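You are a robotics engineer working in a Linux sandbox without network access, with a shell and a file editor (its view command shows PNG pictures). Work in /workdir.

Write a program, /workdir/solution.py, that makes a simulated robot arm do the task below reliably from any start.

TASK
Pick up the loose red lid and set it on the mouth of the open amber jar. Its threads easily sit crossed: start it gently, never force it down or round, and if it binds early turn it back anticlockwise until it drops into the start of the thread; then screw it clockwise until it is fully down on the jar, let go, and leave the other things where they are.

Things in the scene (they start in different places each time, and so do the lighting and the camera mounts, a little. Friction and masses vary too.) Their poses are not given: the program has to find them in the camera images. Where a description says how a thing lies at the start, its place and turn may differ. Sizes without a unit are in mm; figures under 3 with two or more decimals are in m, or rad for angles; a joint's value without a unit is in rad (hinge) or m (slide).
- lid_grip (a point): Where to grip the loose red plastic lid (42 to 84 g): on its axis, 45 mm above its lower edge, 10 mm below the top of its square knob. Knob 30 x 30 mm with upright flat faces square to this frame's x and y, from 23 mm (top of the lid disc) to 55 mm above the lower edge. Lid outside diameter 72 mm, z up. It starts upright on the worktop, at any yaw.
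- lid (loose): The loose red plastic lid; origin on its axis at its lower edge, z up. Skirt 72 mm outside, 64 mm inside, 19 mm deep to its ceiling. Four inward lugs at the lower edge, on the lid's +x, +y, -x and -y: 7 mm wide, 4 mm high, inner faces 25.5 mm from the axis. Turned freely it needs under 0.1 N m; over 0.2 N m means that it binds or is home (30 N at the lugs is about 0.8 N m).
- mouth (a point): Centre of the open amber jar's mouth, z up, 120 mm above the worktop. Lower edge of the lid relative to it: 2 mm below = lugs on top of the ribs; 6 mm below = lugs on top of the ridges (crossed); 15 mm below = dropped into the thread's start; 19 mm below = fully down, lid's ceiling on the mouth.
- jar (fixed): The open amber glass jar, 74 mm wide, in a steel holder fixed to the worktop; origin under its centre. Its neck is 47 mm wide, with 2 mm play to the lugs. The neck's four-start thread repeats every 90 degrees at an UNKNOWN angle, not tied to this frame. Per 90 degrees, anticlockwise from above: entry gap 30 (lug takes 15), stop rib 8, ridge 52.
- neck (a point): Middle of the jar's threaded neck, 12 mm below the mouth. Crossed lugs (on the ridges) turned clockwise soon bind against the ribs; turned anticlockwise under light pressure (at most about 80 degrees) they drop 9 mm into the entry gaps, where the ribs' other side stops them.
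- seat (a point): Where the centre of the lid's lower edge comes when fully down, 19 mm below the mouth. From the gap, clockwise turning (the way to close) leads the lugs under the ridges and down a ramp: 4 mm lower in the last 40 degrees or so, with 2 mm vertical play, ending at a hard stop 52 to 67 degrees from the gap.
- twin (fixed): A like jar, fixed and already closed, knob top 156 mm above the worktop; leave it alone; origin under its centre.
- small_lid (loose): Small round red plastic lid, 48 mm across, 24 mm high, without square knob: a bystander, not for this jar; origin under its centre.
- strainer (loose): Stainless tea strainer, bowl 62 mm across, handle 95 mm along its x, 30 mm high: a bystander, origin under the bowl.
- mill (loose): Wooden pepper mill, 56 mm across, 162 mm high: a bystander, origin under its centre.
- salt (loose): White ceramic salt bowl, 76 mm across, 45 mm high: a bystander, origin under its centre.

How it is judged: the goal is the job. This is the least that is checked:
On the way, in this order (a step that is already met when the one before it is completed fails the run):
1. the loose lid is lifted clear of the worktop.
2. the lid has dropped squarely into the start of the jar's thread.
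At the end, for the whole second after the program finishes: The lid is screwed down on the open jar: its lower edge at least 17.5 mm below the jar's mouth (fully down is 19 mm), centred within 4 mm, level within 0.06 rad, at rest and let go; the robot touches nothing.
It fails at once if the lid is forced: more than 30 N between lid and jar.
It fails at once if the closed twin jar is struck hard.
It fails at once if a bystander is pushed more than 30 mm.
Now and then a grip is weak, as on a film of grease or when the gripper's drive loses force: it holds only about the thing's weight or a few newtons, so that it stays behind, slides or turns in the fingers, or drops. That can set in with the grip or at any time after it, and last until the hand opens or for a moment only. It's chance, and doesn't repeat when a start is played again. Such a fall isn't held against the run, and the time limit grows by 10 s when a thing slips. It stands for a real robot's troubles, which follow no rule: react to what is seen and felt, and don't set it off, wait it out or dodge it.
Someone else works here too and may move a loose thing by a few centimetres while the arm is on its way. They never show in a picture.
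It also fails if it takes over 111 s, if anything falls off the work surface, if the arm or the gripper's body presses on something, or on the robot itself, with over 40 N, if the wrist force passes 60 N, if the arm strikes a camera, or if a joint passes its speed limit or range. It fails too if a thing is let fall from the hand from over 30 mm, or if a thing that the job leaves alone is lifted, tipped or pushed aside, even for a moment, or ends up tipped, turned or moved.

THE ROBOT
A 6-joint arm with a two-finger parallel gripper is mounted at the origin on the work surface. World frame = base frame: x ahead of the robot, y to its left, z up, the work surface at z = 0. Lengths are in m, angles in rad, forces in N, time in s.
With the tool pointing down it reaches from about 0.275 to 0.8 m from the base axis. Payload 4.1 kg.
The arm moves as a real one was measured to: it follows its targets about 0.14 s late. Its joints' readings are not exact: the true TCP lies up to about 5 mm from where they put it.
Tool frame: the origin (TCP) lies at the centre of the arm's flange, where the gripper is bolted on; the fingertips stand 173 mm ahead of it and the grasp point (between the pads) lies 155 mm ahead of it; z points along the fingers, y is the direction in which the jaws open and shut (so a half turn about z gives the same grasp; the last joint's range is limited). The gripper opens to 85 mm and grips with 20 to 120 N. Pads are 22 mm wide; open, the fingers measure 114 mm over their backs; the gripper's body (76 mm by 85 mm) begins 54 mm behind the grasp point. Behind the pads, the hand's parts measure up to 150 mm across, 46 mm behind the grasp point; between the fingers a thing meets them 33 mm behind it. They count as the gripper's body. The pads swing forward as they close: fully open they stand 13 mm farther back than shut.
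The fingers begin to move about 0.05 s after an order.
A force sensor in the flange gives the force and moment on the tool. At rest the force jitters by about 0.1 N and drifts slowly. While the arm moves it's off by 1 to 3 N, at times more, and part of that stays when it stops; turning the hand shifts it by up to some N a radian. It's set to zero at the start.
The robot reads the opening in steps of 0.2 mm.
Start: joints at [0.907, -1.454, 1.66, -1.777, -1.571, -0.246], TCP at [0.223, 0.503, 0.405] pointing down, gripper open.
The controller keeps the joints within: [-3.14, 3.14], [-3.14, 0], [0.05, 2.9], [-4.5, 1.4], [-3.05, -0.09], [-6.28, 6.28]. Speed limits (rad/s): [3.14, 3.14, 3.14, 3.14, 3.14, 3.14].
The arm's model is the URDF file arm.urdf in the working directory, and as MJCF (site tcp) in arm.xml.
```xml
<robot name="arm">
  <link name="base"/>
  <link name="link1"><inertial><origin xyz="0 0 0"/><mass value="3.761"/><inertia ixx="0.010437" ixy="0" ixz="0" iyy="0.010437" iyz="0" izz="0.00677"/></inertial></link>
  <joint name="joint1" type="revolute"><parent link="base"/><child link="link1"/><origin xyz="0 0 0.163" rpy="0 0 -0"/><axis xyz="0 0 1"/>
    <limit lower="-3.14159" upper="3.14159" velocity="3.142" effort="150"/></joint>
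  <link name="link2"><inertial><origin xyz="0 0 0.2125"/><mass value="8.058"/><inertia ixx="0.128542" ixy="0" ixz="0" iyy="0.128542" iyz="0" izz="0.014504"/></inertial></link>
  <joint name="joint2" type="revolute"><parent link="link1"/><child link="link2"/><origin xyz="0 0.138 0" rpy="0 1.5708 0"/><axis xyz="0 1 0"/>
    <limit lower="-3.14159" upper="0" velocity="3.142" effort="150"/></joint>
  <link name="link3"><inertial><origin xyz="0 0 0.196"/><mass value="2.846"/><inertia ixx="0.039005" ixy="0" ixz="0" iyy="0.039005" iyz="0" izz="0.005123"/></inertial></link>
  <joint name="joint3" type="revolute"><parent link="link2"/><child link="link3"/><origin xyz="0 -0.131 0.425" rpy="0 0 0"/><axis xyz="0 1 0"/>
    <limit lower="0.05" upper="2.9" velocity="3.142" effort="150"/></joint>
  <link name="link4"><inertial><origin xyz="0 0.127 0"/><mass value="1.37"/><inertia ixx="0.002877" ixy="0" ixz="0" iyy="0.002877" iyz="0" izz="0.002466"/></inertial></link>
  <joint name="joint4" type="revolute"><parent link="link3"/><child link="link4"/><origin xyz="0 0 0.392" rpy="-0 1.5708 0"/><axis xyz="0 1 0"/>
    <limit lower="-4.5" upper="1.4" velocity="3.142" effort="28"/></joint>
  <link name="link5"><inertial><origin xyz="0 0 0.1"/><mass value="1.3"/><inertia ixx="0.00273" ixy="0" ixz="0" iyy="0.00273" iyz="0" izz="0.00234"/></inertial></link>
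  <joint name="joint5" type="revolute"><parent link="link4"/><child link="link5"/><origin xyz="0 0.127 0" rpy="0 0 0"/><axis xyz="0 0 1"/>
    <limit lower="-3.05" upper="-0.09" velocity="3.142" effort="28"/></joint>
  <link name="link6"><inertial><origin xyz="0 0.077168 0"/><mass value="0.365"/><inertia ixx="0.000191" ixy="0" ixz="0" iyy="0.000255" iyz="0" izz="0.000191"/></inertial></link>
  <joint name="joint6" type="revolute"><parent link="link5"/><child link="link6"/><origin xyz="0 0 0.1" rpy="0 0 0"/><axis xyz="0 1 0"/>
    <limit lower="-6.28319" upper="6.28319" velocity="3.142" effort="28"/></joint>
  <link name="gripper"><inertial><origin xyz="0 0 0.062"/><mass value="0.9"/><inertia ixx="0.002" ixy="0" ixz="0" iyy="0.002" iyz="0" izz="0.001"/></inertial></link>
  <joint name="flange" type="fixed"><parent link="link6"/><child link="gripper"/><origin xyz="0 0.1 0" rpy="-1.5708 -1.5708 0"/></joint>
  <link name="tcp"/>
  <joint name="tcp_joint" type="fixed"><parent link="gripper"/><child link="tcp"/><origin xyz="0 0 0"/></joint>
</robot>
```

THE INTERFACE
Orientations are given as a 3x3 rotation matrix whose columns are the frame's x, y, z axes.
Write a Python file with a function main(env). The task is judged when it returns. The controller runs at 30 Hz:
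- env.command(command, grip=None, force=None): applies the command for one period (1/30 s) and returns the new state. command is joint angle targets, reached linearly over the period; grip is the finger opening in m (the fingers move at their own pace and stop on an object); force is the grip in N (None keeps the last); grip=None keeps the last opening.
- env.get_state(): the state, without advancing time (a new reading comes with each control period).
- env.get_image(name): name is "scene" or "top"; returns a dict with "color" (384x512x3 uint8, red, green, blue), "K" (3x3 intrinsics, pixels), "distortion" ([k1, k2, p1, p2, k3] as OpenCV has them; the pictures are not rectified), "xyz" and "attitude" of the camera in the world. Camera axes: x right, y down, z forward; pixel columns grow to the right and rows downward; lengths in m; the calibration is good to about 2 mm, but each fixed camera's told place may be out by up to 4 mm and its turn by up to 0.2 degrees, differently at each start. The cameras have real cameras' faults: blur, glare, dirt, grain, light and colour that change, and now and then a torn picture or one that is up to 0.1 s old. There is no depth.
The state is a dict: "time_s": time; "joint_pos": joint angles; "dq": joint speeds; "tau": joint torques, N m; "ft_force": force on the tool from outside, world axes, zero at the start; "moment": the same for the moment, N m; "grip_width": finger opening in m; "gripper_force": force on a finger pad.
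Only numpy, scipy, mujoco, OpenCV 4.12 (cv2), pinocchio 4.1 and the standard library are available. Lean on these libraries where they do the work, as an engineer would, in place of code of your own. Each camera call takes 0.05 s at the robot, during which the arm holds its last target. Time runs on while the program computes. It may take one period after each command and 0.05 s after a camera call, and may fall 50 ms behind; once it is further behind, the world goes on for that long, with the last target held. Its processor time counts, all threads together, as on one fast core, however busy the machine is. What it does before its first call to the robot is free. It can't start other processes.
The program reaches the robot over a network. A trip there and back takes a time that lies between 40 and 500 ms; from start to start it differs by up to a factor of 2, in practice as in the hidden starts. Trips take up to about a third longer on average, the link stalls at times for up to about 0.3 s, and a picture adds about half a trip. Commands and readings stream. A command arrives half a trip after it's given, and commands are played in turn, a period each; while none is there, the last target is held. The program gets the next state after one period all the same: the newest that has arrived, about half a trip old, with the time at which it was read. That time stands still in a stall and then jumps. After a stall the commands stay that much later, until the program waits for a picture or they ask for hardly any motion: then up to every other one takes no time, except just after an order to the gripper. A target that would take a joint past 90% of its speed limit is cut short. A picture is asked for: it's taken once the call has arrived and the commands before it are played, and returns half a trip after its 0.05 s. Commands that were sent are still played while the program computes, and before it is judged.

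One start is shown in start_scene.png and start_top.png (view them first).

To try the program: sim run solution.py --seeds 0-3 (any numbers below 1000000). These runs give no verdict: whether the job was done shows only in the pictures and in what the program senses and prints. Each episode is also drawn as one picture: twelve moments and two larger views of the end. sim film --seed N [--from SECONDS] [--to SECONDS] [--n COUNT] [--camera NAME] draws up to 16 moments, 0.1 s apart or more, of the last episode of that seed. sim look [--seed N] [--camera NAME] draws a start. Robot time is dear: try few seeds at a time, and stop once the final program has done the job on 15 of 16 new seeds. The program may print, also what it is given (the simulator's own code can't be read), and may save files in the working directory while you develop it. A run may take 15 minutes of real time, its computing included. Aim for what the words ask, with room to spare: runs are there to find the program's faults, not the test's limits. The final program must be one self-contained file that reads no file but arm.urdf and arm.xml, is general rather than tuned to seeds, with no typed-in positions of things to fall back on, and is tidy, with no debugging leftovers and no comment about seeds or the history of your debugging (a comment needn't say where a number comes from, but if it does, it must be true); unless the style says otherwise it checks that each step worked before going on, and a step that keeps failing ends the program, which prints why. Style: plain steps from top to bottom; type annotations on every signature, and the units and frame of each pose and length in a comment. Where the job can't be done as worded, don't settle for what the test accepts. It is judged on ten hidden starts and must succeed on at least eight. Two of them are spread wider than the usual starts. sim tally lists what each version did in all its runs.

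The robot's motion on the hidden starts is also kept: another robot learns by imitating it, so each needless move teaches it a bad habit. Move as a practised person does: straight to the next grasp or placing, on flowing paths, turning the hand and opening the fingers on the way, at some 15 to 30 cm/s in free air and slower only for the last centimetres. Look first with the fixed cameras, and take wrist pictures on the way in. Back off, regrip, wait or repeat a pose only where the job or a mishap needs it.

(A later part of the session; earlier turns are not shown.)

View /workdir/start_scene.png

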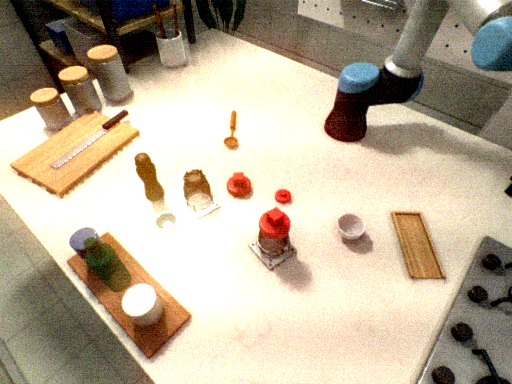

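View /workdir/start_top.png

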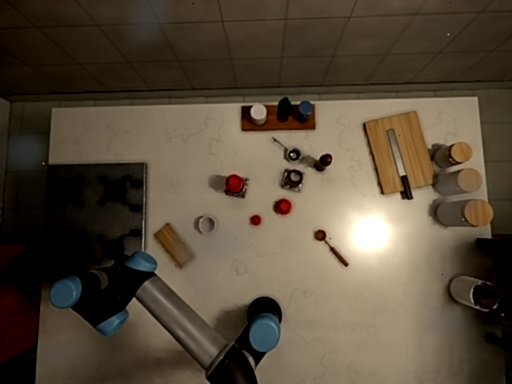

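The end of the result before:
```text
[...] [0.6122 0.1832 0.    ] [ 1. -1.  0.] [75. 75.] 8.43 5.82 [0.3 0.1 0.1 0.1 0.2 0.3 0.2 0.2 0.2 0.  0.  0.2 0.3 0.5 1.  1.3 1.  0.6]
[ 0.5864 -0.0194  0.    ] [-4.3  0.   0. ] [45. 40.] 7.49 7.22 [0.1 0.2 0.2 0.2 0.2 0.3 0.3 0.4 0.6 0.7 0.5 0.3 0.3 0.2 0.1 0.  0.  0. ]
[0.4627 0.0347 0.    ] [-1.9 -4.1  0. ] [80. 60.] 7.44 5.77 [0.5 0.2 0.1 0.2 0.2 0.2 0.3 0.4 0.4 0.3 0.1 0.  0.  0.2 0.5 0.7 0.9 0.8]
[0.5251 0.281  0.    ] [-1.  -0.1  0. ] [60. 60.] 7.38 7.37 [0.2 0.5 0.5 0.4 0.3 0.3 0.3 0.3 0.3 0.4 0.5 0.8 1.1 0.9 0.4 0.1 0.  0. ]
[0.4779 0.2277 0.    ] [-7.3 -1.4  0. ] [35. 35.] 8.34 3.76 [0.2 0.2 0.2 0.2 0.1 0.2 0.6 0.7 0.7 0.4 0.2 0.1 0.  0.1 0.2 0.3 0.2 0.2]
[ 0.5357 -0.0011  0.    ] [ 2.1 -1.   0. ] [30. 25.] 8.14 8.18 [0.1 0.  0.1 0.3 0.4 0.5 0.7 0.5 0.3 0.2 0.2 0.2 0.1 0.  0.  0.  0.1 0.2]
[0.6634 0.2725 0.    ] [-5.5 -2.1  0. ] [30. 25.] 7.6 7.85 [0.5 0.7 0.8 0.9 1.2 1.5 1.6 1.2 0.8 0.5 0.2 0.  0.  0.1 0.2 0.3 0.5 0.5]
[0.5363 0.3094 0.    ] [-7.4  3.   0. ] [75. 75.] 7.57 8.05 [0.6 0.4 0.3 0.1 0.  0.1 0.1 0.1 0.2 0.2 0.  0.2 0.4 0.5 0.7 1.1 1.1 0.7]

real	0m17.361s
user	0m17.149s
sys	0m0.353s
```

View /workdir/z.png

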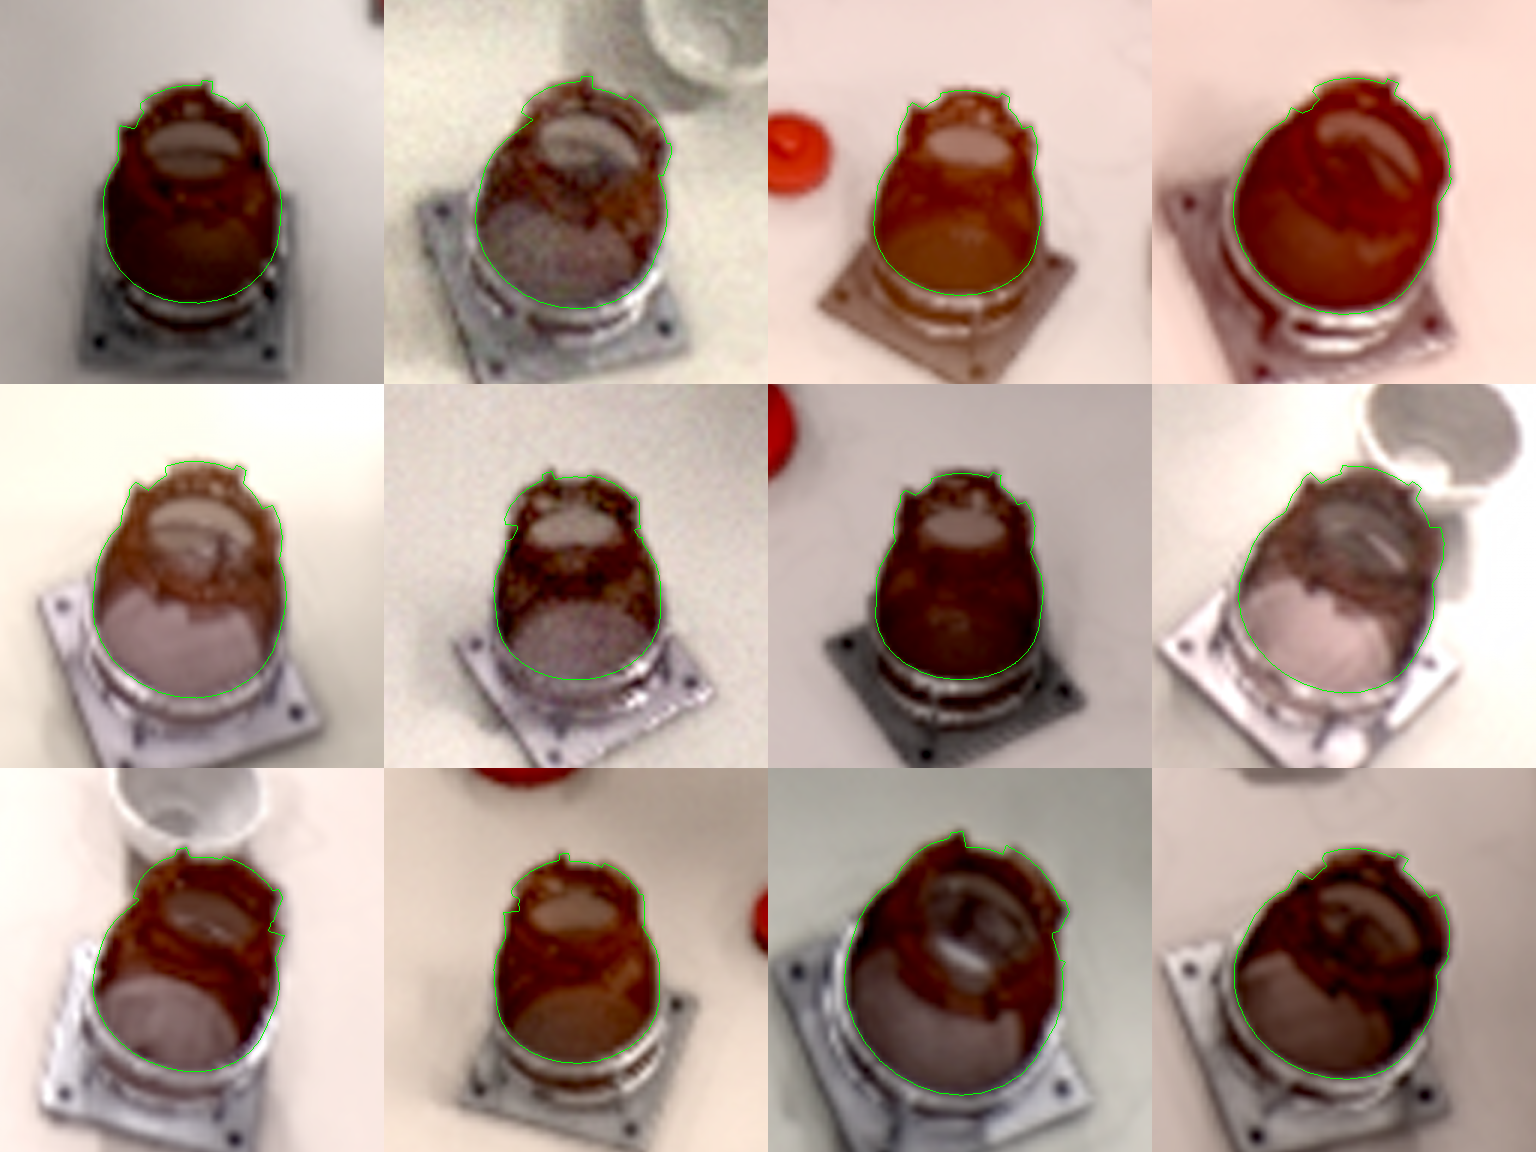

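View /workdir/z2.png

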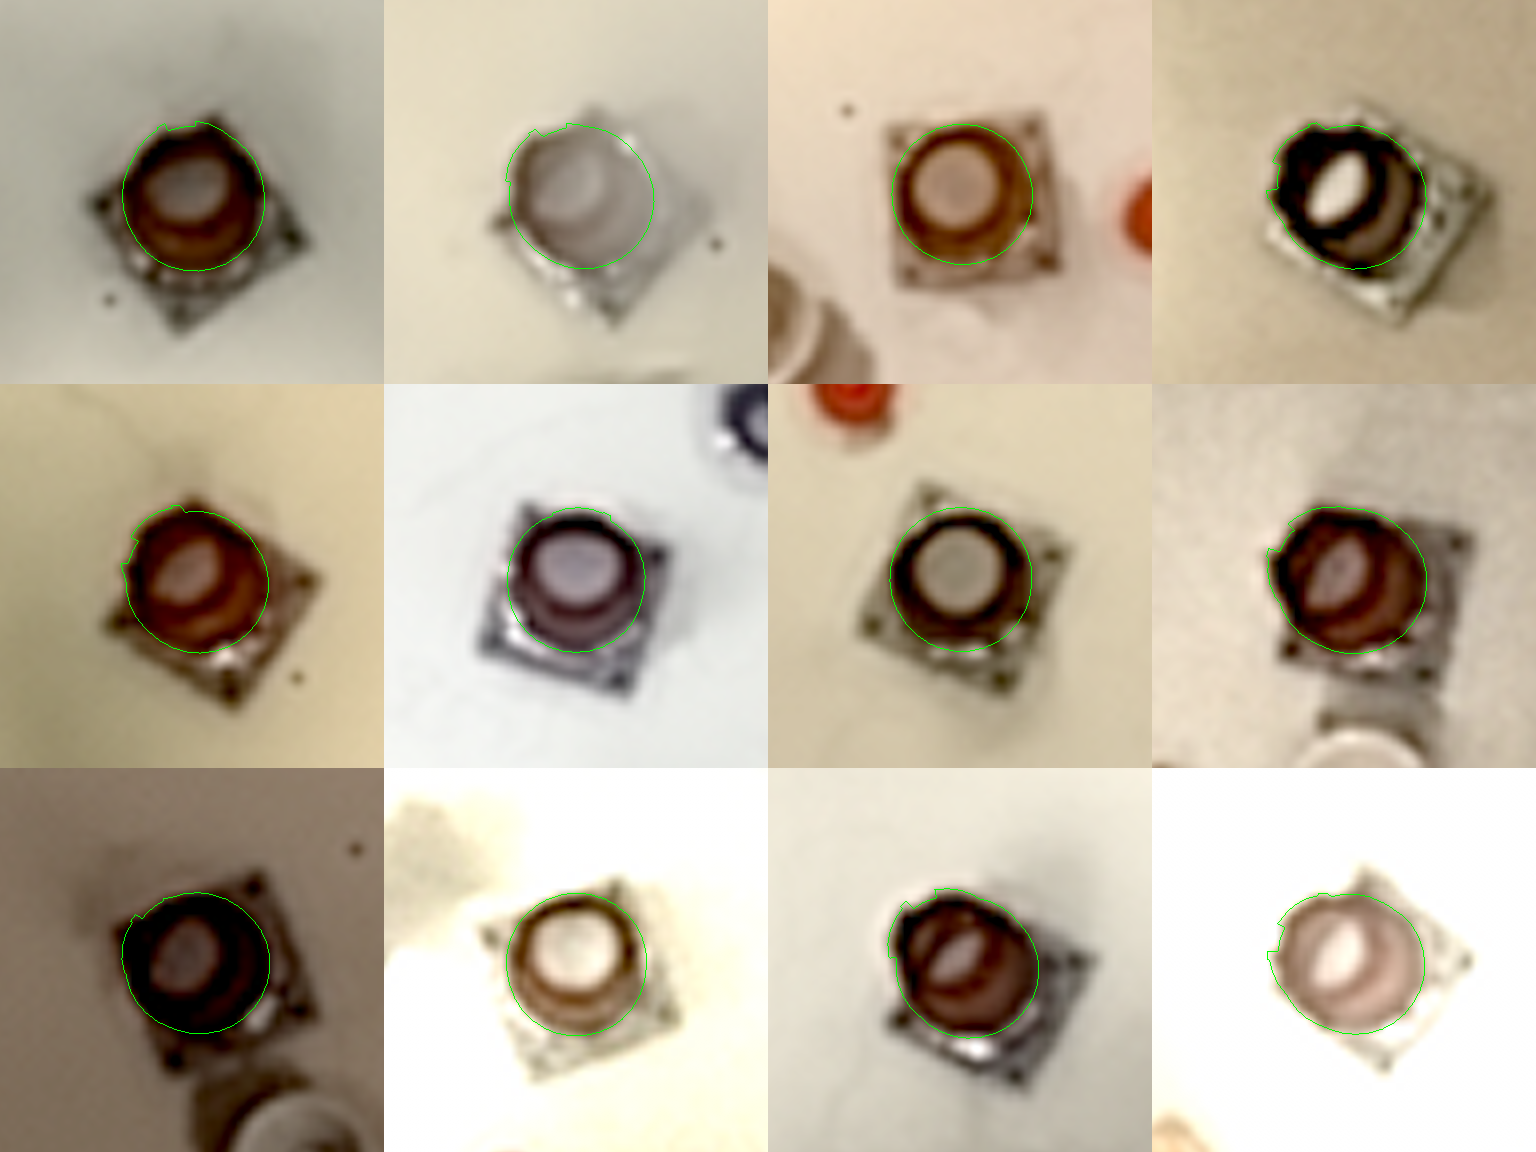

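```bash
cd /workdir; cat > p1.py <<'E'
"""Pick up the loose red lid, start it on the open amber jar and screw it down.

Lengths are in m, angles in rad, forces in N, torques in N m and times in s. Positions are in the
world (= robot base) frame unless noted. A yaw is a turn about world z, anticlockwise from above.
"""
from collections import deque
from dataclasses import dataclass
from typing import Any, Callable, Optional, Sequence

import cv2
import mujoco
import numpy as np
from scipy.interpolate import BSpline
from scipy.ndimage import map_coordinates, maximum_filter
from scipy.spatial.transform import Rotation

cv2.setNumThreads(1)
Array = np.ndarray
UP = np.array([0.0, 0.0, 1.0])
DEG = np.pi / 180
QUARTER = np.pi / 2  # the knob, the lugs and the thread all repeat after this turn

# Heights above the worktop.
MOUTH_Z = 0.120
GAP_Z = MOUTH_Z - 0.015  # lid's lower edge when dropped into the thread's start
SEAT_Z = MOUTH_Z - 0.019  # lid's lower edge when fully down
# The lid, in its own frame (origin on its axis at its lower edge).
LID_RADIUS = 0.036
KNOB_WIDTH = 0.030
KNOB_TOP = 0.055


class StepFailed(Exception):
    """A step did not work; the message says why."""


def rot_z(yaw: float) -> Array:
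    """Rotation matrix of a turn about z."""
    return Rotation.from_rotvec(yaw * UP).as_matrix()


def wrap(angle: float, period: float) -> float:
    """The angle nearest to zero that equals `angle` modulo `period`."""
    return (angle + period / 2) % period - period / 2


def at_height(point: Array, z: float) -> Array:
    """The point moved vertically to height z."""
    return np.array([point[0], point[1], z])


# ---------------------------------------------------------------------------------------------
# Seeing: each thing is a union of convex solids whose outline is matched to the picture's edges.
# ---------------------------------------------------------------------------------------------

def ring(radius: float, z: float, start: float = 0.0, stop: float = 360.0, n: int = 32) -> Array:
    """Points on a level arc about the z axis, from `start` to `stop` degrees."""
    angles = np.linspace(start, stop, n, endpoint=stop - start < 360) * DEG
    return np.c_[radius * np.cos(angles), radius * np.sin(angles), np.full(n, z)]


def lathe(*profile: tuple[float, float]) -> Array:
    """Corner points of a convex solid of revolution with the given (radius, z) profile."""
    return np.vstack([ring(radius, z) for radius, z in profile])


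def thread_part(bottom: float, top: float, start: float, stop: float) -> Array:
    """Corner points of a rib or ridge on the jar's neck, from `start` to `stop` degrees."""
    return np.vstack([ring(r, z, start, stop, 5) for r in (0.023, 0.030) for z in (bottom, top)])


def knob_face(z: float) -> Array:
    """Corners of the knob's level section at height z in the lid's frame."""
    return ring(KNOB_WIDTH / np.sqrt(2), z, 45, 405, 4)


@dataclass
class Shape:
    """How a thing looks, in its own frame (z up, origin on its axis)."""
    channel: str  # the picture channel in which it stands out: "red" or "dark"
    solids: list[Array]  # corner points of convex solids
    inside: Array  # points that always show its colour
    around: Array  # points that mostly show what lies beside it


LID = Shape("red",
            [lathe((LID_RADIUS, 0.0), (LID_RADIUS, 0.023)),
             np.vstack([knob_face(0.023), knob_face(KNOB_TOP)])],
            np.vstack([ring(0.028, 0.014, n=8), [0.0, 0.0, 0.045]]), ring(0.056, 0.018, n=8))
# The jar above its holder's steel band; at yaw 0 the entry gaps are centred on x and y.
JAR = Shape("dark",
            [lathe((0.037, 0.053), (0.037, 0.073), (0.034, 0.084), (0.0235, 0.102)),
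             lathe((0.0235, 0.100), (0.0235, MOUTH_Z))]
            + [thread_part(0.101, 0.118, a + 15, a + 23) for a in range(0, 360, 90)]
            + [thread_part(0.110, 0.114, a + 23, a + 75) for a in range(0, 360, 90)],
            ring(0.026, 0.105, n=10), ring(0.068, 0.085, n=10))
MILL = Shape("dark",
             [lathe((0.028, 0.0), (0.028, 0.025), (0.019, 0.070)),
              lathe((0.019, 0.070), (0.025, 0.110), (0.022, 0.150), (0.010, 0.162))],
             np.outer(np.linspace(0.0, 0.15, 6), UP), ring(0.085, 0.080, n=10))

ZOOM = 4  # outlines are matched on a grid this much finer than the pixels


@dataclass
class Match:
    """Where an outline fits a picture best."""
    position: Array  # the thing's origin
    yaw: float  # modulo a quarter turn
    score: float  # mean root of the edge contrast along the outline


class View:
    """An undistorted picture with its camera; several shots of one scene are merged."""

    def __init__(self, shots: Sequence[dict[str, Any]]) -> None:
        camera = shots[0]
        color = np.median([shot["color"] for shot in shots], axis=0).astype(np.float32)
        maps = cv2.initUndistortRectifyMap(camera["K"], camera["distortion"], None, camera["K"],
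                                           color.shape[1::-1], cv2.CV_32FC1)
        color = cv2.remap(color, *maps, cv2.INTER_CUBIC, borderMode=cv2.BORDER_REPLICATE)
        # The bright but unclipped pixels are mostly worktop, which gives the light's colour.
        sample = color[::4, ::4].reshape(-1, 3)
        sample = sample[sample.max(axis=1) < 250]
        sample = sample[sample.min(axis=1) >= np.median(sample.min(axis=1))] + 1.0
        white = np.median(sample / sample.mean(axis=1, keepdims=True), axis=0)
        red, green, blue = cv2.split(np.minimum(color / white, 255 / white.max()))
        self.channels = {"red": red - 1.5 * green + 0.5 * blue,
                         "dark": -(color[..., 1] + color[..., 2]) / 2,
                         "shade": color[..., 0].copy()}
        self.centre = camera["xyz"]
        self.matrix = camera["K"] @ camera["attitude"].T
        self.hidden = np.zeros(red.shape, np.float32)  # 1 where the edges are another thing's

    def project(self, points: Array) -> Array:
        """Pixels (column, row) of world points."""
        rays = (points - self.centre) @ self.matrix.T
        return rays[..., :2] / rays[..., 2:]

    def on_plane(self, pixel: Array, z: float) -> Array:
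        """The world point at height z that shows at this pixel."""
        ray = np.linalg.solve(self.matrix, [*pixel, 1.0])
        return self.centre + ray * (z - self.centre[2]) / ray[2]

    def hide(self, solids: Sequence[Array]) -> None:
        """Ignore the edges of these convex solids (world corner points) and whatever they cover."""
        for solid in solids:
            hull = cv2.convexHull(self.project(solid).round().astype(np.int32))
            cv2.fillConvexPoly(self.hidden, hull, 1.0)
            cv2.polylines(self.hidden, [hull], True, 1.0, 3)

    def contrast(self, shape: Shape, places: Array) -> Array:
        """Rough evidence for the shape standing at each of many places."""
        def sample(points: Array) -> Array:
            pixels = self.project(places[:, None] + points).astype(np.float32)
            return cv2.remap(self.channels[shape.channel], pixels, None, cv2.INTER_LINEAR,
                             borderMode=cv2.BORDER_REPLICATE)
        inside, around = sample(shape.inside), sample(shape.around)
        step = inside.mean(axis=1) - 0.5 * inside.std(axis=1) - around.mean(axis=1)
        return np.sqrt(step.clip(0))

    def edge_sources(self, channel: str, corner: Array, size: Array) -> Array:
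        """Divergence of a zoomed window's edges: summed over a region, the contrast at its rim."""
        warp = np.c_[np.eye(2) / ZOOM, corner]
        patch, hidden = (cv2.warpAffine(image, warp, size.tolist(), borderMode=cv2.BORDER_REPLICATE,
                                        flags=cv2.INTER_CUBIC | cv2.WARP_INVERSE_MAP)
                         for image in (self.channels[channel], self.hidden))
        gy, gx = np.gradient(cv2.GaussianBlur(patch, (0, 0), ZOOM / 2) * ZOOM)
        weight = (1 - hidden.clip(0, 1)) / (gx * gx + gy * gy + 9) ** 0.25
        return -(np.gradient(gx * weight, axis=1) + np.gradient(gy * weight, axis=0))

    def silhouette(self, solids: Sequence[Array], corner: Array, size: Array) -> Array:
        """Mask of convex solids (world corner points) in a zoomed window."""
        mask = np.zeros(size[::-1], np.float32)
        for solid in solids:
            points = ((self.project(solid) - corner) * ZOOM * 16).round().astype(np.int32)
            cv2.fillConvexPoly(mask, cv2.convexHull(points), 1.0, shift=4)
        return mask

    def match(self, shape: Shape, guess: Array, yaws: Sequence[float], reach: int) -> Match:
        """Fit the shape's outline within `reach` pixels of `guess`, keeping its height."""
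        corners = np.vstack(shape.solids) + guess
        pixels = self.project(corners)
        corner = pixels.min(axis=0) - 2
        size = ((pixels.max(axis=0) + 2 - corner) * ZOOM).astype(int)
        sources = self.edge_sources(shape.channel, corner - reach, size + 2 * reach * ZOOM)
        middle = corners.mean(axis=0)
        fits = []
        for yaw in yaws:
            mask = self.silhouette(placed(shape.solids, guess, yaw), corner, size)
            _, flux, _, shift = cv2.minMaxLoc(cv2.matchTemplate(sources, mask, cv2.TM_CCORR))
            found = self.on_plane(self.project(middle) + np.array(shift) / ZOOM - reach, middle[2])
            fits.append(Match(guess + found - middle, yaw, flux / np.sqrt(4 * np.pi * mask.sum())))
        return max(fits, key=lambda fit: fit.score)

    def knob_evidence(self, lid: Array, yaws: Array) -> Array:
        """How well the knob's edges show at each yaw, for a lid whose origin is at `lid`."""
        corner, size = self.project(lid + 0.03 * UP) - 20, np.full(2, 40 * ZOOM)
        red = self.edge_sources("red", corner, size)
        shade = self.edge_sources("shade", corner, size)
        evidence = []
        for yaw in yaws:
            solids = placed(LID.solids + [knob_face(KNOB_TOP)], lid, yaw)
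            whole = self.silhouette(solids[:2], corner, size)
            top = self.silhouette(solids[2:], corner, size)
            evidence.append((red * whole).sum() + (shade * top).sum())
        return np.array(evidence)


def placed(solids: Sequence[Array], position: Array, yaw: float) -> list[Array]:
    """The solids' corner points in the world, for a thing at this position and yaw."""
    turn = rot_z(yaw)
    return [solid @ turn.T + position for solid in solids]


def search(views: Sequence[View], shape: Shape, z: float,
           taken: Sequence[Array] = ()) -> tuple[Array, float]:
    """The place within the arm's reach, away from those `taken`, where both views show the shape."""
    x, y = np.meshgrid(np.arange(0.15, 0.80, 0.008), np.arange(-0.55, 0.55, 0.008))
    places = np.c_[x.ravel(), y.ravel(), np.full(x.size, z)]
    evidence = np.array([view.contrast(shape, places) for view in views])
    evidence = evidence.sum(axis=0) + evidence.min(axis=0)
    radius = np.hypot(x, y).ravel()
    evidence[(radius < 0.25) | (radius > 0.82)] = 0
    for other in taken:
        evidence[np.linalg.norm((places - other)[:, :2], axis=1) < 0.06] = 0
    peaks = np.flatnonzero(evidence == maximum_filter(evidence.reshape(x.shape), 9).ravel())
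    candidates = []
    for peak in peaks[np.argsort(-evidence[peaks])[:6]]:
        fits = [view.match(shape, places[peak], [0.0], 4) for view in views]
        scores = np.array([max(fit.score, 0.01) for fit in fits])
        position = np.average([fit.position for fit in fits], axis=0, weights=scores ** 2)
        candidates.append((position, scores.sum() + scores.min()))
    candidates.sort(key=lambda c:-c[1]); search.c=[round(c[1],1) for c in candidates]
    return max(candidates, key=lambda candidate: candidate[1])
E
cat > t2.py <<'E'
from p1 import *
import pickle,glob,time,sys
def draw(view,shot,shape,pos,yaw,half=20,k=4):
    c=view.project(pos+[0,0,np.vstack(shape.solids)[:,2].mean()])-half
    M=np.c_[np.eye(2)/4,c]
    col=cv2.undistort(shot['color'],shot['K'],shot['distortion'])
    im=cv2.warpAffine(col,M,(8*half,)*2,flags=cv2.INTER_CUBIC|cv2.WARP_INVERSE_MAP)
    im=(255*(im/255)**.7).astype('u1')[...,::-1].copy()
    for S in ([shape.solids]+([[knob_face(.055)]] if shape is LID else [])):
        m=view.silhouette(placed(S,pos,yaw),c,np.array([8*half]*2))
        cv2.drawContours(im,cv2.findContours((m>.5).astype('u1'),cv2.RETR_EXTERNAL,cv2.CHAIN_APPROX_NONE)[0],-1,(0,255,0),1)
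    return cv2.resize(im,(200,200))
if __name__=='__main__':
  Y=np.arange(0,90,5)*DEG;O=[]
  for f in sorted(glob.glob('data/cap*'))[int(sys.argv[1]):int(sys.argv[2])]:
    d=pickle.load(open(f,'rb'));t=time.process_time();V=[View(d[0:1]),View(d[1:2])];t1=time.process_time()
    tw,_=search(V,LID,SEAT_Z);c1=search.c
    lid,_=search(V,LID,0,[tw]);c2=search.c
    jar,_=search(V,JAR,0,[tw,lid]);c3=search.c
    mill,_=search(V,MILL,0,[tw,lid,jar]);c4=search.c
    t2=time.process_time()
    print(f[-10:],round(t1-t,2),round(t2-t1,2),*[np.array(c[:3]) for c in(c1,c2,c3,c4)],*[p[:2].round(2) for p in (tw,lid,jar,mill)])
    L=[v.match(LID,lid,Y[::2],3) for v in V];E=[v.knob_evidence(l.position,Y) for v,l in zip(V,L)]
    J=[v.match(JAR,jar,Y,3) for v in V];W=[v.match(LID,tw,Y[::2],3) for v in V]
    print('    yaw',round(L[0].yaw/DEG),[e.argmax()*5 for e in E],[int(np.ptp(e)) for e in E],'top-scene',*[((a[1].position-a[0].position)[:2]*1e3).round(1) for a in (L,W,J)],[round(a.score,1) for a in L+J],round(time.process_time()-t2,2))
    y=Y[sum(E).argmax()]
    O.append(np.hstack([draw(V[0],d[0],LID,L[0].position,y),draw(V[1],d[1],LID,L[1].position,y,14),draw(V[0],d[0],JAR,J[0].position,J[0].yaw,28),draw(V[0],d[0],MILL,mill,0,35)]))
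  cv2.imwrite('z.png',np.vstack([np.hstack(O[i:i+2]) for i in range(0,len(O)-1,2)]))
E
python3 t2.py 0 12 | sed 's/np.int64//g;s/np.float64//g'
```

View /workdir/z.png

```text
947103.pkl 0.08 0.56 [13.1  4.1  3.5] [11.5  5.7  3. ] [17.8  8.6  5.6] [24.5  9.9  9.9] [0.62 0.34] [ 0.53 -0.21] [0.6  0.08] [ 0.65 -0.25]
    yaw 30 [(60), (35)] [156, 142] top-scene [-6.7  3.3] [-9.   0.3] [-7.  -0.1] [np.float32(4.8), np.float32(3.5), np.float32(6.9), np.float32(5.7)] 0.26
522085.pkl 0.06 0.44 [11.1  4.   3.3] [13.30000019  5.0999999   4.8       ] [16.9  9.2  7.3] [22.1 10.7  7.8] [0.58 0.04] [ 0.52 -0.19] [0.56 0.21] [ 0.67 -0.29]
    yaw 80 [(55), (0)] [164, 136] top-scene [-2.7  1.7] [-3.7 -0.5] [-1.1 -0. ] [np.float32(5.5), np.float32(3.9), np.float32(7.6), np.float32(5.0)] 0.24
528473.pkl 0.05 0.57 [11.5  6.2  4.7] [13.5  5.4  5.2] [19.6 10.7  8.1] [22.  10.2  9.7] [0.47 0.27] [ 0.43 -0.15] [0.47 0.08] [ 0.63 -0.26]
    yaw 30 [(45), (20)] [79, 130] top-scene [-3.  -1.9] [-1.6 -0.4] [-3.4 -4.2] [np.float32(6.1), np.float32(3.8), np.float32(7.8), np.float32(6.2)] 0.23
639366.pkl 0.05 0.53 [11.9  4.1  3.5] [12.5  5.2  4.9] [23.1  8.   5.6] [20.4  9.6  8. ] [0.57 0.11] [ 0.5  -0.24] [0.54 0.29] [ 0.64 -0.24]
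    yaw 20 [(60), (10)] [64, 90] top-scene [ 4.3 -3.4] [ 4.4 -2.4] [ 2.8 -0.2] [np.float32(5.8), np.float32(3.4), np.float32(8.4), np.float32(7.5)] 0.21
507159.pkl 0.04 0.48 [13.2  6.4  4.7] [14.5        5.4000001  5.1      ] [19.4  9.4  8.4] [23.8 11.3  8.9] [ 0.58 -0.04] [ 0.57 -0.22] [0.61 0.18] [ 0.69 -0.28]
    yaw 0 [(80), (5)] [113, 203] top-scene [-1.3  3.1] [-0. -1.] [ 0.7 -1.9] [np.float32(5.6), np.float32(4.5), np.float32(8.3), np.float32(6.2)] 0.21
728515.pkl 0.04 0.46 [14.5  5.4  4.1] [14.1  6.7  5.1] [21.   8.1  7.2] [26.1 10.5 10.4] [0.66 0.23] [ 0.58 -0.29] [ 0.58 -0.02] [ 0.68 -0.31]
    yaw 40 [(60), (35)] [135, 155] top-scene [-0.3  5.4] [-1.9  0.1] [-3.1 -0.1] [np.float32(5.8), np.float32(4.3), np.float32(7.5), np.float32(7.1)] 0.21
843707.pkl 0.04 0.49 [13.4  4.8  4.5] [13.5  5.4  4.3] [18.1  8.4  4.3] [22.6  9.2  9. ] [0.49 0.26] [ 0.41 -0.15] [0.46 0.03] [ 0.66 -0.25]
    yaw 80 [(50), (75)] [118, 45] top-scene [ 1.8 -5.8] [-6.1 -8.7] [-1.2 -4.1] [np.float32(5.9), np.float32(3.8), np.float32(7.3), np.float32(5.6)] 0.2
935142.pkl 0.04 0.39 [11.2  4.4  3.8] [13.   5.3  4.4] [19.6  8.9  5.6] [24.9 12.3  9.5] [0.57 0.09] [ 0.53 -0.08] [0.52 0.28] [ 0.62 -0.29]
    yaw 50 [(35), (65)] [87, 112] top-scene [-0.5  1.7] [-2.2  1.4] [-1.6 -0.4] [np.float32(5.1), np.float32(4.0), np.float32(7.3), np.float32(7.2)] 0.2
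276138.pkl 0.04 0.37 [8.5 3.1 3. ] [8.8 4.7 3.6] [15.   7.5  5.3] [23.5  9.5  7.1] [ 0.53 -0.04] [ 0.52 -0.16] [0.48 0.23] [ 0.66 -0.3 ]
    yaw 10 [(15), (45)] [200, 60] top-scene [-5.8 -0.3] [-7.8 -5.6] [-7.3 -1.2] [np.float32(3.8), np.float32(2.6), np.float32(8.2), np.float32(3.7)] 0.15
270482.pkl 0.04 0.32 [15.4  5.2  4.2] [13.19999981  5.4000001   4.9       ] [22.8  9.2  6.4] [25.8 11.8  9. ] [0.55 0.17] [ 0.4  -0.16] [ 0.54 -0.  ] [ 0.63 -0.24]
    yaw 80 [(50), (60)] [80, 108] top-scene [7.3 4.8] [ 2.2 -2.3] [2.1 0. ] [np.float32(5.0), np.float32(4.1), np.float32(8.0), np.float32(8.1)] 0.14
530923.pkl 0.03 0.34 [13.5  4.   3.7] [12.   5.2  4.7] [20.2  8.1  6.2] [25.  10.1  6.9] [0.62 0.06] [ 0.44 -0.29] [0.66 0.27] [ 0.67 -0.27]
    yaw 40 [(15), (45)] [72, 193] top-scene [-3.6 -0.1] [-5.8 -3.4] [-4.7 -2.1] [np.float32(5.0), np.float32(3.7), np.float32(7.5), np.float32(7.7)] 0.15
187596.pkl 0.03 0.33 [13.6  4.8  2.6] [6.3 4.5 3.9] [21.5  7.4  4.6] [17.5  6.3  4.6] [0.53 0.12] [ 0.41 -0.11] [0.53 0.31] [ 0.61 -0.3 ]
    yaw 10 [(85), (5)] [29, 3] top-scene [-9.6 -0.6] [-12.4  -1.4] [-6.6  2.3] [np.float32(4.4), np.float32(0.9), np.float32(7.5), np.float32(7.9)] 0.15
```

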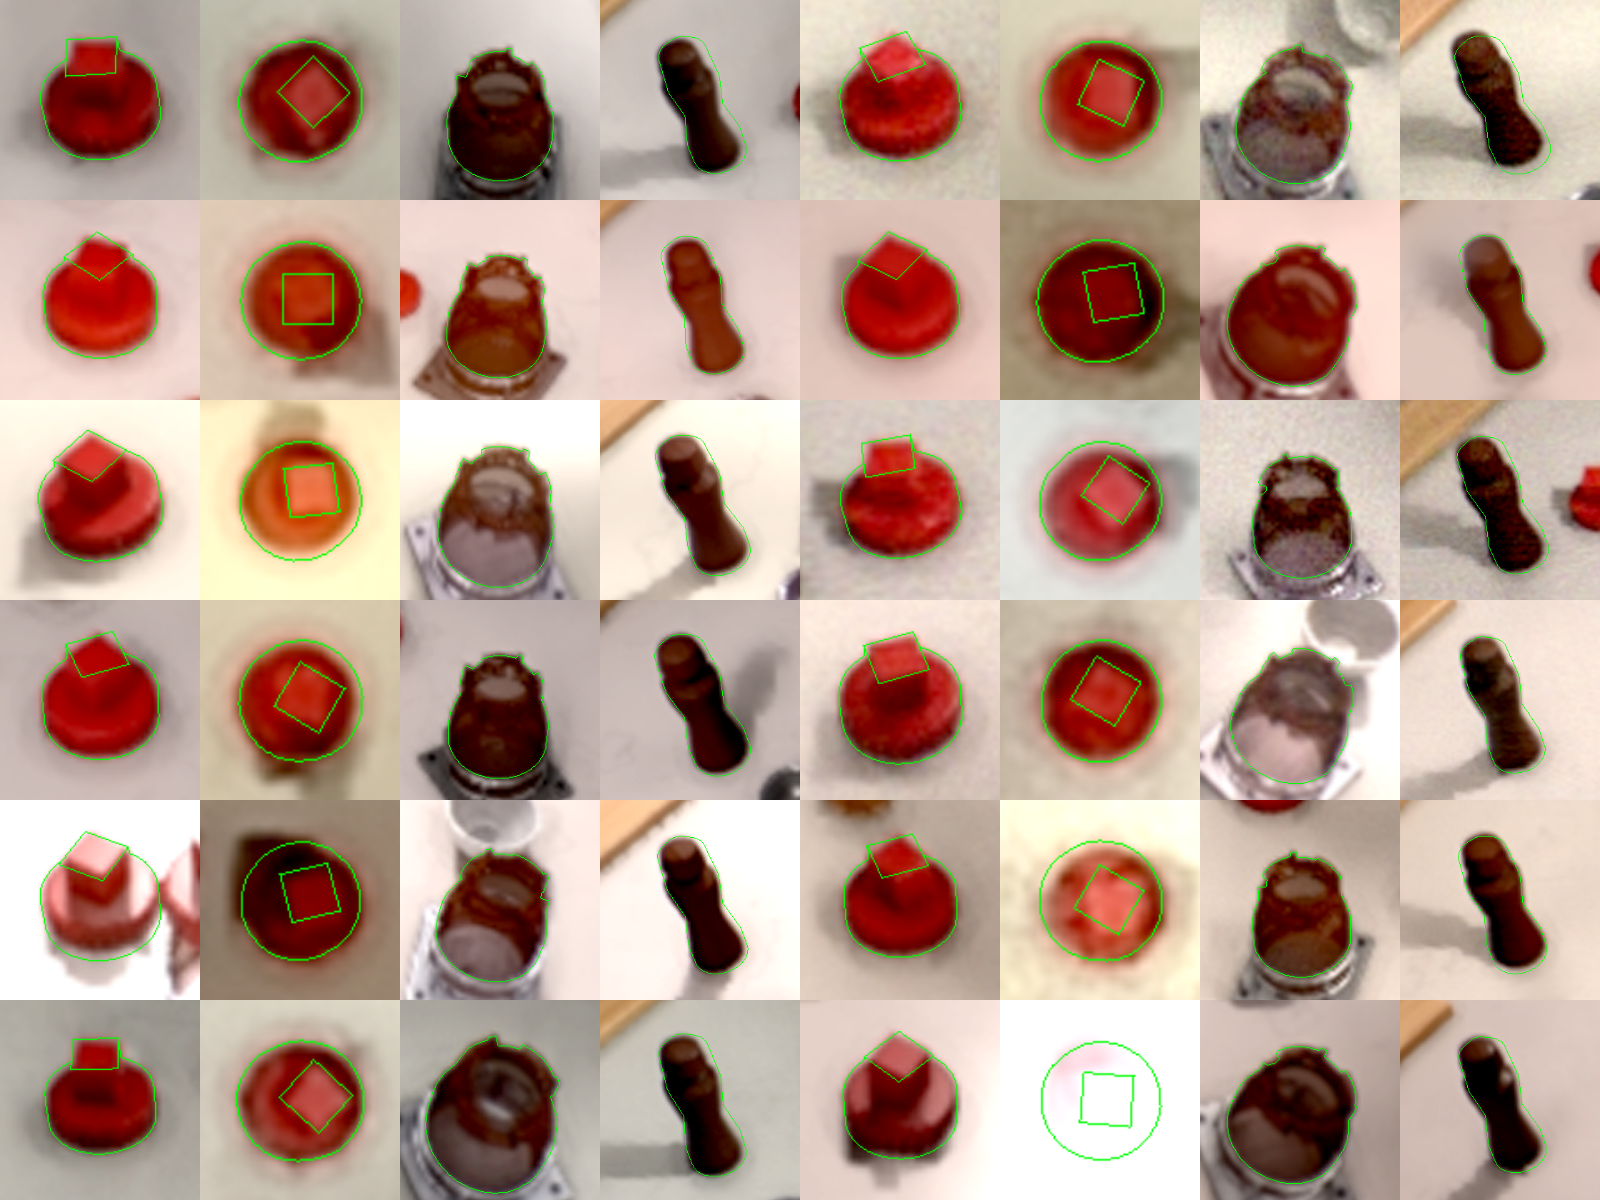

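```bash
cd /workdir; python3 - <<'E'
s=open('p1.py').read()
s=s.replace('''    def edge_sources(self, channel: str, corner: Array, size: Array) -> Array:
        """Divergence of a zoomed window's edges: summed over a region, the contrast at its rim."""''','''    def edge_sources(self, channel: str, corner: Array, size: Array,
                     within: Array | float = 1.0) -> Array:
        """Divergence of a zoomed window's edges: summed over a region, the contrast at its rim."""''')
s=s.replace("weight = (1 - hidden","weight = within * (1 - hidden")
s=s.replace('''        sources = self.edge_sources(shape.channel, corner - reach, size + 2 * reach * ZOOM)
''','''        sources = sum(self.edge_sources(channel, corner - reach, size + 2 * reach * ZOOM)
                      for channel in {shape.channel, "dark"})
''')
s=s.replace('''        red = self.edge_sources("red", corner, size)
        shade = self.edge_sources("shade", corner, size)
''','''        disc = self.silhouette(placed(LID.solids[:1], lid, 0.0), corner, size)
        disc = cv2.erode(disc, cv2.getStructuringElement(cv2.MORPH_ELLIPSE, (3 * ZOOM + 1,) * 2))
        dark = self.edge_sources("dark", corner, size, 1 - disc)
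        shade = self.edge_sources("shade", corner, size, disc)
''').replace("(red * whole)","(dark * whole)")
open('p1.py','w').write(s)
E
python3 t2.py 0 12 | sed 's/np.int64//g;s/np.float..//g'
```

View /workdir/z.png

```text
947103.pkl 0.06 0.32 [23.2 15.7 10.8] [31.5 13.4 11.8] [17.8  8.6  5.6] [24.5  9.9  9.9] [0.61 0.34] [ 0.52 -0.21] [0.6  0.08] [ 0.65 -0.25]
    yaw 40 [(35), (30)] [238, 127] top-scene [-6.8  2. ] [-11.8  -0.7] [-7.  -0.1] [(11.6), (10.3), (6.9), (5.7)] 0.13
522085.pkl 0.03 0.32 [21.3 12.4 11.1] [34.5 11.7 10.2] [16.9  9.2  7.3] [22.1 10.7  7.8] [0.58 0.04] [ 0.52 -0.19] [0.56 0.21] [ 0.67 -0.29]
    yaw 80 [(0), (85)] [174, 126] top-scene [-1.6  0.6] [-8.9 -4.5] [-1.1 -0. ] [(12.7), (10.9), (7.6), (5.0)] 0.14
528473.pkl 0.03 0.3 [25.6 19.1 15.2] [34.7 16.9 16.8] [19.6 10.7  8.1] [22.  10.2  9.7] [0.47 0.27] [ 0.43 -0.15] [0.47 0.08] [ 0.63 -0.26]
    yaw 30 [(25), (20)] [221, 90] top-scene [-2.2 -4.3] [-3.2 -1.8] [-3.4 -4.2] [(14.3), (10.5), (7.8), (6.2)] 0.12
639366.pkl 0.03 0.31 [25.3 18.9 12.3] [30.7 14.6 13. ] [23.1  8.   5.6] [20.4  9.6  8. ] [0.57 0.11] [ 0.5  -0.24] [0.54 0.29] [ 0.64 -0.24]
    yaw 20 [(15), (5)] [161, 90] top-scene [ 3.2 -3.4] [ 1.8 -2.9] [ 2.8 -0.2] [(13.1), (8.9), (8.4), (7.5)] 0.13
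507159.pkl 0.03 0.32 [28.9 18.2 17.1] [38.3 15.8 14.6] [19.4  9.4  8.4] [23.8 11.3  8.9] [ 0.58 -0.04] [ 0.57 -0.22] [0.61 0.18] [ 0.69 -0.28]
    yaw 0 [(0), (0)] [304, 194] top-scene [0.3 3.6] [-6.6  0.5] [ 0.7 -1.9] [(13.5), (12.3), (8.3), (6.2)] 0.13
728515.pkl 0.03 0.31 [27.1 17.1 11.4] [36.1 14.1 12.7] [21.   8.1  7.2] [26.1 10.5 10.4] [0.66 0.23] [ 0.58 -0.29] [ 0.58 -0.02] [ 0.68 -0.31]
    yaw 40 [(45), (40)] [233, 150] top-scene [-4.5  3.3] [-8.3 -4.3] [-3.1 -0.1] [(13.3), (11.9), (7.5), (7.1)] 0.13
843707.pkl 0.03 0.33 [26.  16.6 13.6] [33.5 13.  12.5] [18.1  8.4  4.3] [22.6  9.2  9. ] [0.49 0.26] [ 0.41 -0.15] [0.46 0.03] [ 0.66 -0.25]
    yaw 80 [(80), (70)] [143, 88] top-scene [-1.3 -3.5] [-7.1 -9.5] [-1.2 -4.1] [(13.1), (10.3), (7.3), (5.6)] 0.14
935142.pkl 0.03 0.33 [20.9 17.3 11.2] [35.5 16.2 14.3] [19.6  8.9  5.6] [24.9 12.3  9.5] [0.57 0.09] [ 0.53 -0.08] [0.52 0.28] [ 0.62 -0.29]
    yaw 50 [(55), (65)] [246, 126] top-scene [-1.6  1.7] [-0.2  2.4] [-1.6 -0.4] [(12.6), (11.7), (7.3), (7.2)] 0.14
276138.pkl 0.03 0.32 [18.6 11.5  9.4] [23.3 11.6  9.9] [15.   7.5  5.3] [23.5  9.5  7.1] [ 0.53 -0.04] [ 0.52 -0.16] [0.48 0.23] [ 0.66 -0.3 ]
    yaw 10 [(10), (35)] [318, 62] top-scene [-5.1  0.4] [-9.3 -6.2] [-7.3 -1.2] [(9.9), (7.0), (8.2), (3.7)] 0.13
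270482.pkl 0.03 0.29 [30.3 17.1 14. ] [34.9 18.  15.9] [22.8  9.2  6.4] [25.8 11.8  9. ] [0.55 0.17] [ 0.4  -0.16] [ 0.54 -0.  ] [ 0.63 -0.24]
    yaw 80 [(85), (10)] [180, 148] top-scene [3.5 0.1] [ 0.  -3.2] [2.1 0. ] [(11.8), (11.6), (8.0), (8.1)] 0.13
530923.pkl 0.03 0.31 [24.1 15.1 11.3] [33.2 11.3 10.3] [20.2  8.1  6.2] [25.  10.1  6.1] [0.61 0.06] [ 0.43 -0.29] [0.66 0.27] [ 0.67 -0.27]
    yaw 40 [(45), (45)] [242, 222] top-scene [-5.  -1.5] [-12.   -7.3] [-4.7 -2.1] [(12.0), (11.2), (7.5), (7.7)] 0.13
187596.pkl 0.03 0.31 [33.1 18.8  8. ] [17.1 15.7 12.7] [7.4 4.6 4.4] [6.3 5.8 4.6] [0.53 0.12] [0.53 0.32] [ 0.6 -0.3] [ 0.7  -0.14]
    yaw 40 [(55), (70)] [97, 53] top-scene [-0.9  0.3] [-12.5  -2.5] [-4.6  3. ] [(1.8), (9.5), (1.7), (4.4)] 0.13
```

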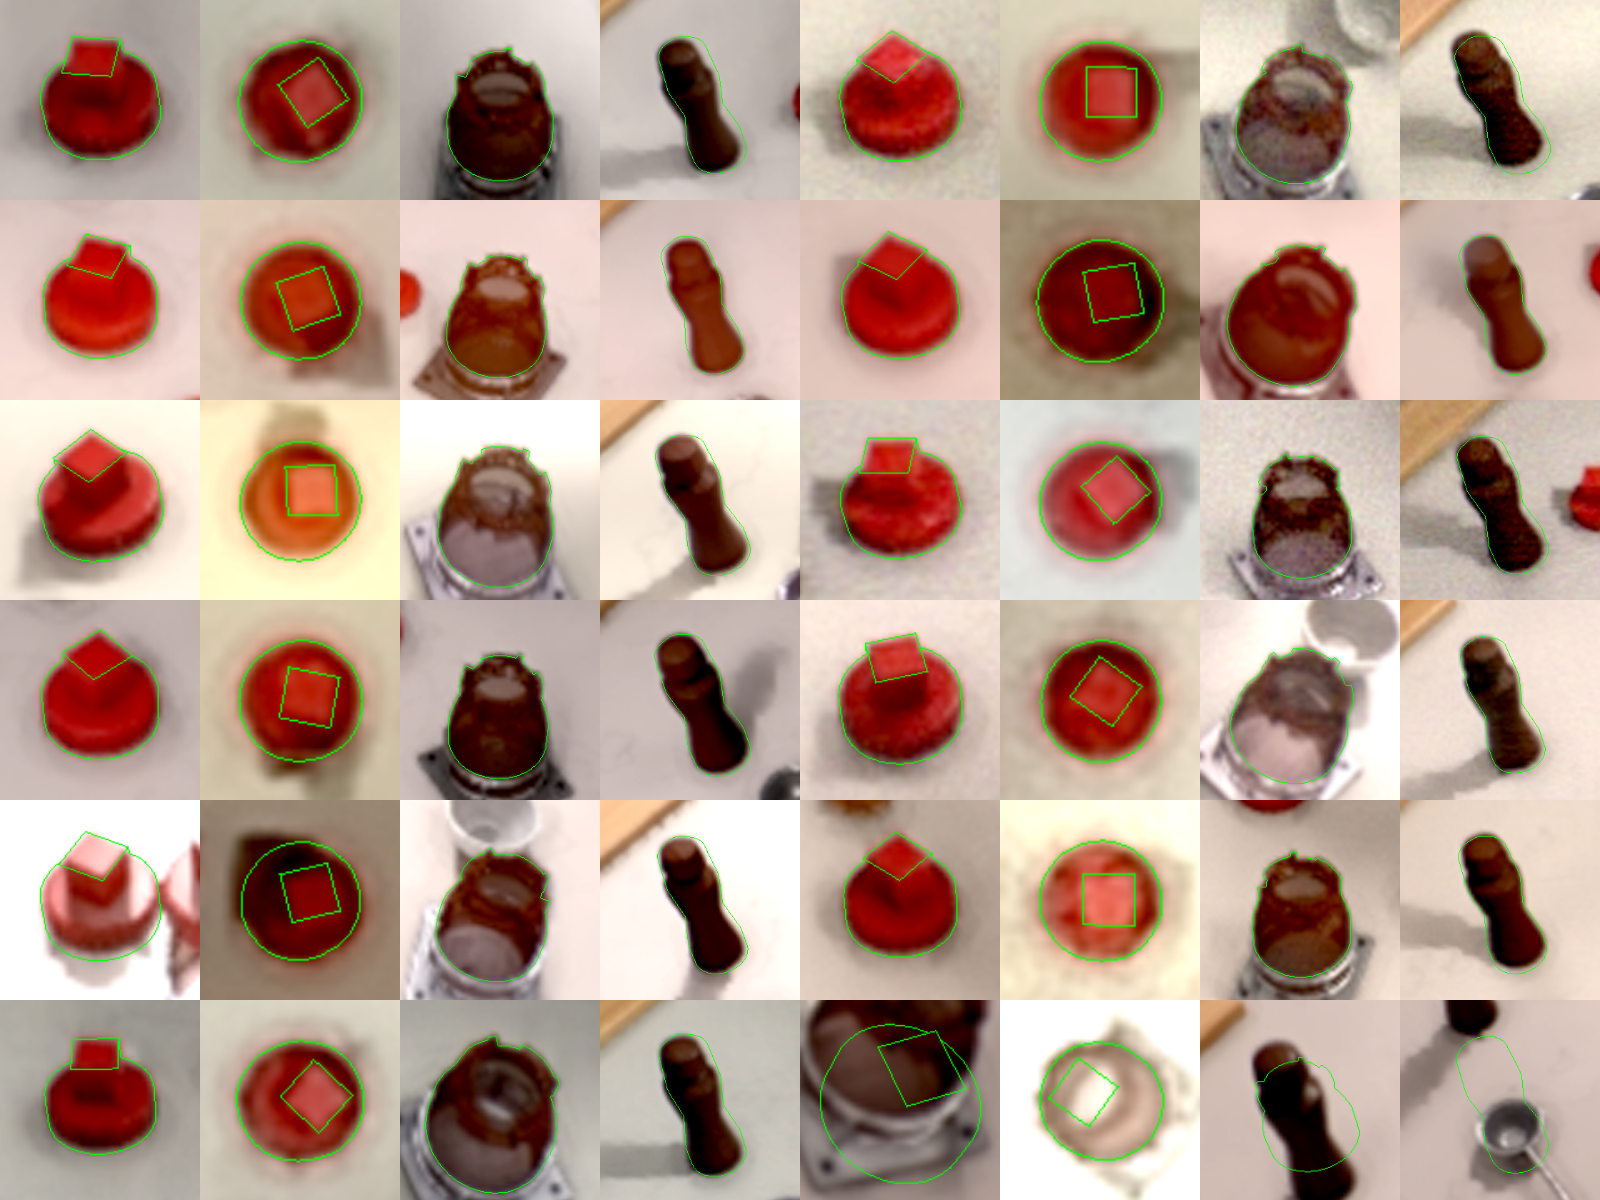

